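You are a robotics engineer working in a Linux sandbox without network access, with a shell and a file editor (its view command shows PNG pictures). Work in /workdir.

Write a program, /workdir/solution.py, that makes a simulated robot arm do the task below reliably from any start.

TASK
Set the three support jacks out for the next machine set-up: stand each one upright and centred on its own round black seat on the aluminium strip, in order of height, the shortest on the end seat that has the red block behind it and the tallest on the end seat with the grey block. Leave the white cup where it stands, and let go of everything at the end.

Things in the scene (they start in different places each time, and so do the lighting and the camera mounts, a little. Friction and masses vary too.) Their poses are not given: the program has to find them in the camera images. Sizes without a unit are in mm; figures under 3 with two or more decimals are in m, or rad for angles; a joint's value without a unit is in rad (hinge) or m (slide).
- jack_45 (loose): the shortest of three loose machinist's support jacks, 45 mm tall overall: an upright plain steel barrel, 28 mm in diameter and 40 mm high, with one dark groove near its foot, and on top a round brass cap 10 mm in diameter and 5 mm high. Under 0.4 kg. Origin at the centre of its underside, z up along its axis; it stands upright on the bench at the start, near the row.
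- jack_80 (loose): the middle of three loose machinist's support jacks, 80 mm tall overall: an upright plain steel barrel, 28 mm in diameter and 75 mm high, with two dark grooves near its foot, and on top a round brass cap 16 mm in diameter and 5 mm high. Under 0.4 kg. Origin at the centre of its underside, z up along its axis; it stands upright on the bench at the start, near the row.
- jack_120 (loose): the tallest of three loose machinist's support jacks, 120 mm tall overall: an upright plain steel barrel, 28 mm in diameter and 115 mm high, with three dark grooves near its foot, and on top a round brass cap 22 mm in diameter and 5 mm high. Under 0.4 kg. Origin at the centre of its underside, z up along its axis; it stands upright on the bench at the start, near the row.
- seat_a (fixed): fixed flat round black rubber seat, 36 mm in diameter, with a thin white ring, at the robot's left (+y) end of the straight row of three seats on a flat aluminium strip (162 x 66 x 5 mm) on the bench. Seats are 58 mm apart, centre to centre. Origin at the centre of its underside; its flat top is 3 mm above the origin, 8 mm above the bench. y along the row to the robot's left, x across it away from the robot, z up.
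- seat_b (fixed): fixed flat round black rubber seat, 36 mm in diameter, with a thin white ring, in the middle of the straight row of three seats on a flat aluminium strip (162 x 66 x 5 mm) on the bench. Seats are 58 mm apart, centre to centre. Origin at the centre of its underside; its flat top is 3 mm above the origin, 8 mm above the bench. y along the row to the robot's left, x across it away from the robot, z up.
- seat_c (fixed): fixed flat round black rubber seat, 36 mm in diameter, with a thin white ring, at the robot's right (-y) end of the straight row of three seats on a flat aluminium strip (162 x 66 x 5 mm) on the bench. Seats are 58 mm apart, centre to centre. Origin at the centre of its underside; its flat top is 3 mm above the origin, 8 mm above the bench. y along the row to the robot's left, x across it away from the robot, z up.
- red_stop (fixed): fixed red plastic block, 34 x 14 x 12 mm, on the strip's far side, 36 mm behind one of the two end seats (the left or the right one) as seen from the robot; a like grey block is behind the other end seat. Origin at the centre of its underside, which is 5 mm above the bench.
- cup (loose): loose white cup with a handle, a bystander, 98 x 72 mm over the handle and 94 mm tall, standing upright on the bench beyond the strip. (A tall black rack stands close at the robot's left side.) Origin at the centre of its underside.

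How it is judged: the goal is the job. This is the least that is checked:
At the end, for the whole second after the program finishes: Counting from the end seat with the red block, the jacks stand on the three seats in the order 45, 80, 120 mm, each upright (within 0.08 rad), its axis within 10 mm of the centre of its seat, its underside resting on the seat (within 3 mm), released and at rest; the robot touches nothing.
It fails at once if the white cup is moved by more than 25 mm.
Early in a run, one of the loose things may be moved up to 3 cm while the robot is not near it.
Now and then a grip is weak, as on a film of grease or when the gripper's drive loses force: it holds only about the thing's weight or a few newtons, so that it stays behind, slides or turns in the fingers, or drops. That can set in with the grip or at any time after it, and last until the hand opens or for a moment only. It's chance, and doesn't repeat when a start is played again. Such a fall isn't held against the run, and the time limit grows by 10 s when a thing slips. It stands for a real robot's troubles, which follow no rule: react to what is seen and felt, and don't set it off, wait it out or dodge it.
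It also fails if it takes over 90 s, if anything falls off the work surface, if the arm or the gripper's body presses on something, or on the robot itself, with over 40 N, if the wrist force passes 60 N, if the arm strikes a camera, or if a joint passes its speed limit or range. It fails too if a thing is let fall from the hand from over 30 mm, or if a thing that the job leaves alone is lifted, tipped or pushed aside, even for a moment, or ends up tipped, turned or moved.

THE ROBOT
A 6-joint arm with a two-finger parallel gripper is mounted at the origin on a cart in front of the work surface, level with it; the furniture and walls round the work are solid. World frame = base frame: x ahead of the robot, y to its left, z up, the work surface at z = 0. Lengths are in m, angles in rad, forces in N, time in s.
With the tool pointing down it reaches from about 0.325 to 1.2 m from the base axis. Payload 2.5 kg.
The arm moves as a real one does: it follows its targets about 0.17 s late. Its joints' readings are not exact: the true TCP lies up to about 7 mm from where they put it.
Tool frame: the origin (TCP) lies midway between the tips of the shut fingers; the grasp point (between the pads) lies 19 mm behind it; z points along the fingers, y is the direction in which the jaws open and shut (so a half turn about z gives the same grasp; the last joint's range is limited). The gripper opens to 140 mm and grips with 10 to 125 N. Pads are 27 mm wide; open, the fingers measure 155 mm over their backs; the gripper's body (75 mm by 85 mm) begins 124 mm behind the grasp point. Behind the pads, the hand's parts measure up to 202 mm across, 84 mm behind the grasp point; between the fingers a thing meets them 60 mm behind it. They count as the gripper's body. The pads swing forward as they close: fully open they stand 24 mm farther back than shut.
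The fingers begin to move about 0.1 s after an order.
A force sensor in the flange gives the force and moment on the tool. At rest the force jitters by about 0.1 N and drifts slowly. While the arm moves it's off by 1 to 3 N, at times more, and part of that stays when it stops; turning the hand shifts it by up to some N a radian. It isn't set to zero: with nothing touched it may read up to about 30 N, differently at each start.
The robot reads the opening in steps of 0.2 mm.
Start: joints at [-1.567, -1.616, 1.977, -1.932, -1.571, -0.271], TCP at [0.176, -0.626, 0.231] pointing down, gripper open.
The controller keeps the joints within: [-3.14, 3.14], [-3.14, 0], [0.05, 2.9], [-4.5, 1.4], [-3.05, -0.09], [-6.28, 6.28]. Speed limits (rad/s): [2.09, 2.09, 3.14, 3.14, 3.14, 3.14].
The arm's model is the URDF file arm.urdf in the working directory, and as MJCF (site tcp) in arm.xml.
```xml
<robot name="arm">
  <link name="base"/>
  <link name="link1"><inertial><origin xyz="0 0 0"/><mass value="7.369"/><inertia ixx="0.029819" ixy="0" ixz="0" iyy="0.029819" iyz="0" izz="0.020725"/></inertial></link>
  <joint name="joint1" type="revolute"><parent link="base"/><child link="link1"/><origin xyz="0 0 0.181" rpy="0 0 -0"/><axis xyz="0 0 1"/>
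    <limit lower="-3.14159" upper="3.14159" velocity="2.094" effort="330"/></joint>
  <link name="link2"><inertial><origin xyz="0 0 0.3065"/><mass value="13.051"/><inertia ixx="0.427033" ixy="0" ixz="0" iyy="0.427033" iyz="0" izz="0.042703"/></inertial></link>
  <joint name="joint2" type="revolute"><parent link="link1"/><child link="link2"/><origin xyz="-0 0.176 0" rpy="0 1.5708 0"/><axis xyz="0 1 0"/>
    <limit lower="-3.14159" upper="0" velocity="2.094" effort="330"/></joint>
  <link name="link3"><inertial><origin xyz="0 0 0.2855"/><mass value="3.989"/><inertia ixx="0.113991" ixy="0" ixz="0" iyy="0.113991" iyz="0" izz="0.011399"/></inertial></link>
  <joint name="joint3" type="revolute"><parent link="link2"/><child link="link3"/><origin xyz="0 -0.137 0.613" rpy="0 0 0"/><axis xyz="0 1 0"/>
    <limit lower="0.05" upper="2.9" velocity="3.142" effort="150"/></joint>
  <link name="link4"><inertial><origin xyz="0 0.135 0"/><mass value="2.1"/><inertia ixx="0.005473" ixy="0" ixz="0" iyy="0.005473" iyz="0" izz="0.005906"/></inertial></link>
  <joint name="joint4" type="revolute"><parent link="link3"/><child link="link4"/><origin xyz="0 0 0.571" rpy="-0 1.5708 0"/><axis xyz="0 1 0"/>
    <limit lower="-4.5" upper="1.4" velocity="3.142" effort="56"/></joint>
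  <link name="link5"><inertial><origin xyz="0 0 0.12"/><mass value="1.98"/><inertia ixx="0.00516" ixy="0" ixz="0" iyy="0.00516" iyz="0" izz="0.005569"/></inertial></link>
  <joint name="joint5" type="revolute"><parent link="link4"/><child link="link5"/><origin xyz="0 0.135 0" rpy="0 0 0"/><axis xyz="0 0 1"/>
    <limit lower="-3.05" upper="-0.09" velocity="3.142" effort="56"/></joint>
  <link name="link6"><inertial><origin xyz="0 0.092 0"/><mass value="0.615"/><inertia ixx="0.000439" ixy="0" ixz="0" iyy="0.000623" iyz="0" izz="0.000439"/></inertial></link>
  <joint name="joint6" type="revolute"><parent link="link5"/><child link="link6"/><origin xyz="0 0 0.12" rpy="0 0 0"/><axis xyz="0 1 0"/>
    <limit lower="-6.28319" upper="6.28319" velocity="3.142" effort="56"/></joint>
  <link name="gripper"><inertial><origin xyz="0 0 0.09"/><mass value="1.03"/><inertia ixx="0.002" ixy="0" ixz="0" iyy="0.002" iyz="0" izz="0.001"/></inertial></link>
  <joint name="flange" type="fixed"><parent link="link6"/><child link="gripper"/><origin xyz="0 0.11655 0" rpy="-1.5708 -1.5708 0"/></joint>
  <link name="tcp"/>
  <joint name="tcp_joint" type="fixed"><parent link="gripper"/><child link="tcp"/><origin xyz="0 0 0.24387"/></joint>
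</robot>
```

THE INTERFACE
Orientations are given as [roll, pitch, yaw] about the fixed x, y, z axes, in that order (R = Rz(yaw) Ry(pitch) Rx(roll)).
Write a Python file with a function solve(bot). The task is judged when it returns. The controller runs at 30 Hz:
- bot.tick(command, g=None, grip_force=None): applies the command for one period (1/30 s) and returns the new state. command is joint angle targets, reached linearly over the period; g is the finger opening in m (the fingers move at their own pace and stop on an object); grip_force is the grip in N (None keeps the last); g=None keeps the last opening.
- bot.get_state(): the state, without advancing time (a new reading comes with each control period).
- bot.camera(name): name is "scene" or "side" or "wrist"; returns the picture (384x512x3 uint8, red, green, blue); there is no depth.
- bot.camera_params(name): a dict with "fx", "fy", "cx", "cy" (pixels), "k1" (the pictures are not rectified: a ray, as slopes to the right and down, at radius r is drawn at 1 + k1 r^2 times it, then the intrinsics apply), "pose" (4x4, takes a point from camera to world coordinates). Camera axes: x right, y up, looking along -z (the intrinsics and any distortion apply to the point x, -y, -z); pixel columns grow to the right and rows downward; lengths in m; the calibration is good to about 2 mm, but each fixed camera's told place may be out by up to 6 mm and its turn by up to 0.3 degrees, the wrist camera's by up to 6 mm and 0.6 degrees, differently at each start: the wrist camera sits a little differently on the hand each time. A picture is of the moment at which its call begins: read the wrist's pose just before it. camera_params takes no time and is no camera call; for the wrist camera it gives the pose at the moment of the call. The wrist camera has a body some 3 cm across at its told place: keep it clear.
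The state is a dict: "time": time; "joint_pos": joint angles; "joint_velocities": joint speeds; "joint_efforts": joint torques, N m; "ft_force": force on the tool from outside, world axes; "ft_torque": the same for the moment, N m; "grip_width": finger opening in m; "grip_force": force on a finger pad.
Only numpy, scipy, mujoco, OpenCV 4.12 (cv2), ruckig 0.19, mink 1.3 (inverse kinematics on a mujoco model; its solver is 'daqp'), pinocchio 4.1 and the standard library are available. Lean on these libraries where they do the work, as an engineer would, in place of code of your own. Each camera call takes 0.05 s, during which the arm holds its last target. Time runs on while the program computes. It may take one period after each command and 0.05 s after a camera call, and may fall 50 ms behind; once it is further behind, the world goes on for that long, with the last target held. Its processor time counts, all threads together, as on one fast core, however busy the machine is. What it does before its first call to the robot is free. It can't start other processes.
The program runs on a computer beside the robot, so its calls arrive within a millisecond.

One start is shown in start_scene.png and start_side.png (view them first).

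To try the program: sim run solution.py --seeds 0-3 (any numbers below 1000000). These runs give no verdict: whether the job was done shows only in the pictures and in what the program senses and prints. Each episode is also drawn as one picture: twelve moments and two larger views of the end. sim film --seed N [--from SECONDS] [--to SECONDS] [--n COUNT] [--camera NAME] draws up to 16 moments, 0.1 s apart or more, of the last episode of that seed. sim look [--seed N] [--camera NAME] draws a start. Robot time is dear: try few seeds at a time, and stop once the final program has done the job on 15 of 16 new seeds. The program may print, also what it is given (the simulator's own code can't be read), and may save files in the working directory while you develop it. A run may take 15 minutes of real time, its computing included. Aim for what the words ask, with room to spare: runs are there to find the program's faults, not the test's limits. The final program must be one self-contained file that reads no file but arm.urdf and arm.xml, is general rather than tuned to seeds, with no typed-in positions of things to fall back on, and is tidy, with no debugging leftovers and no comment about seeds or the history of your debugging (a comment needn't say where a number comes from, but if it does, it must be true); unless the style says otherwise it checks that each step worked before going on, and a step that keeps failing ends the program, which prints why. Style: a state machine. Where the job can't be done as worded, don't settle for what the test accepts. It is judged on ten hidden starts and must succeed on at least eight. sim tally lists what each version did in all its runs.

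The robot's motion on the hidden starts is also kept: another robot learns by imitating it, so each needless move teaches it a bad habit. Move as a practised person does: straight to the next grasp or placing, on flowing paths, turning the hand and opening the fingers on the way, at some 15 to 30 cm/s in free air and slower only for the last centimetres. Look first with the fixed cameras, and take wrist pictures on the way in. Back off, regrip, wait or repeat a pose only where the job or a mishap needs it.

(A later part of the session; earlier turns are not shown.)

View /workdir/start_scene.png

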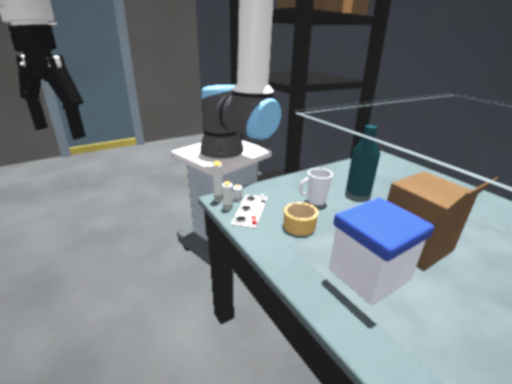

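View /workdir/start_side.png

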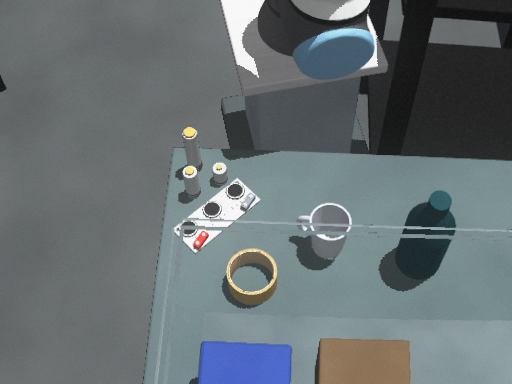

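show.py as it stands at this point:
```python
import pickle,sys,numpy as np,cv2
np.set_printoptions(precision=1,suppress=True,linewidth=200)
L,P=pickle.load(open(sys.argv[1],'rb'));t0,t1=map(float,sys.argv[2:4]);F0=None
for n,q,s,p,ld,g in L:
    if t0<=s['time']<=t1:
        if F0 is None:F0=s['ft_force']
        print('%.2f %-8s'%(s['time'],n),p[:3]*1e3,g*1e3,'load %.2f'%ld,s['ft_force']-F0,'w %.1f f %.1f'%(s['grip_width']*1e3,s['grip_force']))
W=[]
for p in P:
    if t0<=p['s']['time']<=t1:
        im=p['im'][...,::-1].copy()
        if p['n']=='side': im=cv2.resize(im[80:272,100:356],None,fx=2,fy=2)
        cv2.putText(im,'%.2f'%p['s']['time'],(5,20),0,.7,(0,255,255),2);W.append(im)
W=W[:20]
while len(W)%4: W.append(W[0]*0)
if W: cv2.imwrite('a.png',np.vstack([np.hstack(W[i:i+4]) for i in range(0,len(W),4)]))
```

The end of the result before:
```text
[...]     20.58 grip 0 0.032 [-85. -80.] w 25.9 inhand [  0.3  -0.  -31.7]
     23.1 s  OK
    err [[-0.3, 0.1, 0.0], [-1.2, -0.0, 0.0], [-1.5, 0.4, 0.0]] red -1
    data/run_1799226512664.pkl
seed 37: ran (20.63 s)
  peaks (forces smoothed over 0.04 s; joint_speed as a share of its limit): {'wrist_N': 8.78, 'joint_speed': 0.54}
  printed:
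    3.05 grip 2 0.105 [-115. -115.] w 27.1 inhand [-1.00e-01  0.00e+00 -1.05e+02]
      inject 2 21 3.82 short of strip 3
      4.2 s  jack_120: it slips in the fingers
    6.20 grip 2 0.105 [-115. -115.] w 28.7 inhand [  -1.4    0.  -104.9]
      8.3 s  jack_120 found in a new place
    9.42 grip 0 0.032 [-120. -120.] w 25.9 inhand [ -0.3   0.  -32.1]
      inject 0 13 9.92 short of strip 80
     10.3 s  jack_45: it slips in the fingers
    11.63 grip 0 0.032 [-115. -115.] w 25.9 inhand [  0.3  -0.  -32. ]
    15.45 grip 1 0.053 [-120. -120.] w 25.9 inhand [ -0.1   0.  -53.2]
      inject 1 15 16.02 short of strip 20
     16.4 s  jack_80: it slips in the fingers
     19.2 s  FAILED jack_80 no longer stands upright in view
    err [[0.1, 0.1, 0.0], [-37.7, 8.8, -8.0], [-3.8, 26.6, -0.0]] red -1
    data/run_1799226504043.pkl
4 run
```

```bash
cd /workdir; python show.py data/run_1799226512664.pkl 8.8 11.8 | grep -e carry -e slip | cut -c1-120; echo; python show.py data/run_1799226522034.pkl 16.6 17.4 | cut -c1-120; echo; python show.py data/run_1799226484950.pkl 3.6 6.9 | head -24| cut -c1-120; cp a.png b.png;  python show.py data/run_1799226504043.pkl 3.8 8.4 >/dev/null
```

View /workdir/a.png

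View /workdir/b.png

```text
8.97 carry    [ 317.6 -287.1   53. ] [ 318.2 -288.2   54. ] load 0.09 [ 0.1 -0.5 -0.9] w 25.9 f 15.9
9.00 carry    [ 317.6 -287.1   53.3] [ 318.2 -288.2   54. ] load 0.18 [ 0.  -0.5 -1.2] w 25.9 f 15.9
9.03 carry    [ 317.6 -287.1   53.9] [ 318.2 -288.1   54. ] load 0.43 [-0.1 -0.5 -2.3] w 25.9 f 15.8
9.07 carry    [ 317.6 -287.1   55.2] [ 318.2 -288.1   54.2] load 0.53 [ 0.7 -0.8 -2.9] w 25.9 f 15.7
9.10 carry    [ 317.7 -287.1   57.4] [ 318.2 -288.1   54.6] load 0.49 [ 0.1 -0.2 -3.5] w 25.9 f 15.7
9.13 carry    [ 317.9 -287.2   60.4] [ 318.2 -288.1   55.5] load 0.48 [-0.2 -0.2 -2.9] w 25.9 f 15.7
9.17 carry    [ 318.5 -287.4   63. ] [ 318.2 -288.    57.2] load 0.47 [-0.6 -0.4 -4.7] w 25.9 f 15.8
9.25 carry    [ 317.6 -286.9   63. ] [ 318.9 -288.4   63.5] load 0.36 [ 0.7 -0.9 -2.6] w 25.9 f 15.8
9.28 slip     [ 317.6 -286.9   63. ] [ 319.3 -288.7   65.5] load 0.33 [ 1.6 -0.9 -0.9] w 25.9 f 15.8
9.32 slip     [ 317.6 -286.9   63. ] [ 319.4 -289.    66.2] load 0.53 [ 0.5 -1.1 -0.9] w 25.9 f 15.8
9.35 slip     [ 317.6 -286.9   63. ] [ 319.2 -289.    66. ] load 0.50 [ 0.1 -0.5 -2.5] w 25.9 f 15.8
9.38 slip     [ 317.6 -286.9   63. ] [ 318.9 -288.7   65.5] load 0.49 [-0.1 -0.3 -2.8] w 25.9 f 15.8
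9.42 slip     [ 317.6 -286.9   63. ] [ 318.7 -288.4   65.1] load 0.50 [ 0.  -0.3 -2.8] w 25.9 f 15.8
9.45 slip     [ 317.6 -286.9   63. ] [ 318.5 -288.2   64.8] load 0.50 [ 0.3 -0.  -2.8] w 25.9 f 15.8
11.18 carry    [ 316.4 -287.7   53. ] [ 317.  -289.5   54.7] load -0.29 [ 0.  -0.2  0.2] w 25.9 f 16.0
11.22 carry    [ 316.4 -287.7   53.2] [ 317.  -289.5   54.7] load -0.26 [ 0.7 -0.1  0.3] w 25.9 f 15.9
11.25 carry    [ 316.4 -287.7   53.9] [ 317.  -289.5   54.8] load 0.03 [ 0.1 -0.3 -0.4] w 25.9 f 15.9
11.28 carry    [ 316.4 -287.7   55.2] [ 317.  -289.5   54.9] load 0.24 [ 0.7 -0.1 -1.4] w 25.9 f 15.8
11.32 carry    [ 316.4 -287.8   57.4] [ 317.  -289.4   55.3] load 0.48 [-0.  -0.  -3.2] w 25.9 f 15.7
11.35 carry    [ 316.6 -287.8   60.3] [ 317.  -289.4   56.2] load 0.30 [ 0.  -0.1 -3.3] w 26.2 f 8.9
11.38 carry    [ 317.2 -288.1   62.9] [ 317.  -289.3   57.8] load 0.46 [-0.3  0.2 -4.3] w 25.9 f 16.0
11.47 carry    [ 316.4 -287.6   62.9] [ 317.7 -289.7   64.2] load 0.35 [ 1.  -0.7 -2.9] w 25.9 f 16.0
11.50 slip     [ 316.4 -287.6   62.9] [ 318.1 -290.1   66.2] load 0.33 [ 1.5 -1.  -1.4] w 25.9 f 16.0
11.53 slip     [ 316.4 -287.6   62.9] [ 318.2 -290.3   66.9] load 0.53 [ 0.7 -1.4 -1.1] w 25.9 f 16.0
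11.57 slip     [ 316.4 -287.6   62.9] [ 318.  -290.3   66.7] load 0.49 [ 0.2 -0.8 -2.4] w 25.9 f 16.0
11.60 slip     [ 316.4 -287.6   62.9] [ 317.7 -290.    66.2] load 0.50 [ 0.6 -0.1 -3.1] w 25.9 f 16.0
11.63 slip     [ 316.4 -287.6   62.9] [ 317.5 -289.7   65.8] load 0.49 [ 0.4 -0.3 -3.5] w 25.9 f 16.0
11.67 slip     [ 316.4 -287.6   62.9] [ 317.3 -289.6   65.4] load 0.50 [ 0.4 -0.2 -2.9] w 25.9 f 16.0

16.60 grip     [ 321.4 -267.1   32. ] [ 321.2 -269.5   33.3] load 0.02 [0. 0. 0.] w 29.9 f 0.0
16.63 grip     [ 321.4 -267.1   32. ] [ 321.3 -269.5   33.4] load -0.58 [-0.   0.2  2. ] w 25.9 f 15.5
16.72 carry    [ 321.5 -266.8   32.1] [ 321.2 -269.5   33.4] load 0.01 [ 0.2 -0.2 -0. ] w 25.9 f 15.4
16.75 carry    [ 321.5 -266.8   32.3] [ 321.2 -269.5   33.4] load 0.08 [ 0.4 -0.  -0.3] w 25.9 f 15.4
16.78 carry    [ 321.5 -266.8   32.9] [ 321.2 -269.5   33.5] load 0.30 [ 0.5 -0.3 -1.3] w 25.9 f 15.4
16.82 carry    [ 321.5 -266.8   34.2] [ 321.2 -269.5   33.6] load 0.33 [ 0.2 -0.3 -1.2] w 25.9 f 15.3
16.85 carry    [ 321.5 -266.8   36.4] [ 321.2 -269.5   34. ] load 0.39 [ 0.4  0.2 -2. ] w 25.9 f 15.3
16.88 carry    [ 321.6 -266.7   39.4] [ 321.2 -269.4   35. ] load 0.39 [ 0.7 -0.6 -2.6] w 25.9 f 15.3
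16.92 carry    [ 322.  -266.4   42.2] [ 321.3 -269.4   36.6] load 0.30 [ 0.3  0.6 -2.6] w 26.1 f 10.5
17.00 carry    [ 322.9 -265.7   44.1] [ 321.7 -269.1   43.2] load 0.06 [ 0.3 -0.5  0.2] w 26.2 f 7.3
17.03 carry    [ 324.4 -264.4   45.4] [ 322.  -269.    45.4] load 0.20 [-0.5 -0.4 -0.5] w 26.2 f 6.6
17.07 carry    [ 326.7 -262.6   46.2] [ 322.6 -268.6   47. ] load 0.21 [-0.6 -1.  -0.2] w 26.2 f 6.0
17.10 carry    [ 322.8 -265.9   46.2] [ 323.7 -267.9   48.1] load 0.18 [-1.2 -1.  -0.3] w 26.2 f 5.4
17.13 slip     [ 322.8 -265.9   46.2] [ 325.2 -266.8   48.6] load -0.06 [ 2.  -0.2 -0.3] w 26.2 f 4.9
17.17 slip     [ 322.8 -265.9   46.2] [ 325.8 -266.    48.7] load -0.06 [1.6 0.5 0.2] w 25.9 f 6.7
17.20 slip     [ 322.8 -265.9   46.2] [ 325.3 -266.2   48.5] load -0.22 [ 1.   0.3 -0.4] w 25.9 f 7.9
17.23 slip     [ 322.8 -265.9   46.2] [ 324.7 -266.8   48.3] load -0.26 [ 0.4 -0.1  0.3] w 25.9 f 8.3
17.27 slip     [ 322.8 -265.9   46.2] [ 324.1 -267.3   48.1] load -0.29 [0.7 0.3 0.9] w 25.9 f 8.5
17.30 slip     [ 322.8 -265.9   46.2] [ 323.7 -267.7   48. ] load -0.30 [0.4 0.1 0.8] w 25.9 f 8.6
17.38 set_down [ 322.8 -265.9   46.2] [ 323.  -268.3   47.7] load -0.31 [0.  0.2 0.5] w 25.9 f 8.8

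3.62 carry    [ 385.7 -292.6   68. ] [ 378.8 -298.7   69.5] load 0.44 [0. 0. 0.] w 25.9 f 15.8
3.65 carry    [ 389.7 -290.1   68. ] [ 381.2 -297.2   69.7] load 0.43 [-0.3 -0.6  0.1] w 25.9 f 15.8
3.68 carry    [ 394.3 -287.2   68. ] [ 384.3 -295.3   69.7] load 0.42 [-0.2  0.1 -0.1] w 25.9 f 15.8
3.72 carry    [ 399.1 -284.2   68. ] [ 388.  -293.    69.6] load 0.42 [ 0.1  0.1 -0.2] w 25.9 f 15.8
3.75 carry    [ 403.9 -281.2   68. ] [ 392.3 -290.3   69.4] load 0.42 [ 0.2  0.6 -0.2] w 25.9 f 15.8
3.78 carry    [ 408.4 -278.4   68. ] [ 397.  -287.4   69.2] load -0.00 [0.5 1.3 0.9] w 28.2 f 0.0
3.82 carry    [ 396.6 -286.1   68. ] [ 401.8 -284.3   69.1] load -0.60 [-4.2  4.5  3.6] w 28.5 f 0.6
3.85 slip     [ 396.6 -286.1   68. ] [ 406.1 -281.6   69.1] load -0.39 [5.7 4.3 1.5] w 28.5 f 0.3
3.88 slip     [ 396.6 -286.1   68. ] [ 406.9 -280.7   69.1] load 0.02 [3.6 3.3 1.6] w 28.5 f 0.4
3.92 slip     [ 396.6 -286.1   68. ] [ 405.3 -281.6   69. ] load 0.12 [1.8 1.7 1. ] w 28.5 f 0.0
3.95 slip     [ 396.6 -286.1   68. ] [ 403.3 -283.    69. ] load 0.13 [0.8 0.1 0.8] w 28.5 f 0.2
3.98 slip     [ 396.6 -286.1   68. ] [ 401.5 -284.3   68.9] load 0.06 [0.5 0.3 1.1] w 28.5 f 0.1
4.02 slip     [ 396.6 -286.1   68. ] [ 400.2 -285.3   68.9] load 0.04 [0.9 0.7 1. ] w 28.5 f 0.1
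4.10 set_down [ 396.6 -286.1   68. ] [ 398.2 -286.7   68.9] load 0.02 [1.  1.1 1.3] w 28.5 f 0.1
4.13 set_down [ 396.6 -286.1   68. ] [ 397.8 -286.9   68.9] load 0.03 [0.6 1.  1.5] w 28.5 f 0.1
4.17 release  [ 397.4 -285.7   68. ] [ 397.5 -287.1   68.9] load -0.01 [0.6 1.2 1.7] w 28.5 f 0.0
4.20 release  [ 397.4 -285.7   68. ] [ 397.4 -287.2   68.9] load 0.00 [0.9 1.6 1.7] w 28.5 f 0.0
4.23 release  [ 397.4 -285.7   68. ] [ 397.4 -287.2   68.9] load -0.01 [1.2 1.1 1.9] w 28.5 f 0.0
4.27 release  [ 397.4 -285.7   68. ] [ 397.5 -287.1   68.9] load -0.01 [1.1 1.2 1.6] w 34.5 f 0.0
4.30 release  [ 397.4 -285.7   68. ] [ 397.5 -287.1   68.9] load -0.01 [0.9 0.8 1.5] w 42.6 f 0.0
4.33 refind   [ 397.4 -285.7   68. ] [ 397.6 -287.    68.9] load -0.01 [0.8 1.5 1.4] w 47.4 f 0.0
4.37 refind   [ 397.4 -285.7   68. ] [ 397.7 -287.    68.9] load -0.01 [0.9 1.1 1.8] w 48.0 f 0.0
4.40 refind   [ 397.4 -285.7   68. ] [ 397.7 -287.    68.9] load 0.00 [0.8 1.  1.4] w 48.0 f 0.0
4.43 refind   [ 397.4 -285.7   68. ] [ 397.7 -286.9   68.9] load -0.01 [0.6 1.1 1.4] w 48.0 f 0.0
Exception ignored on flushing sys.stdout:
BrokenPipeError: [Errno 32] Broken pipe
```

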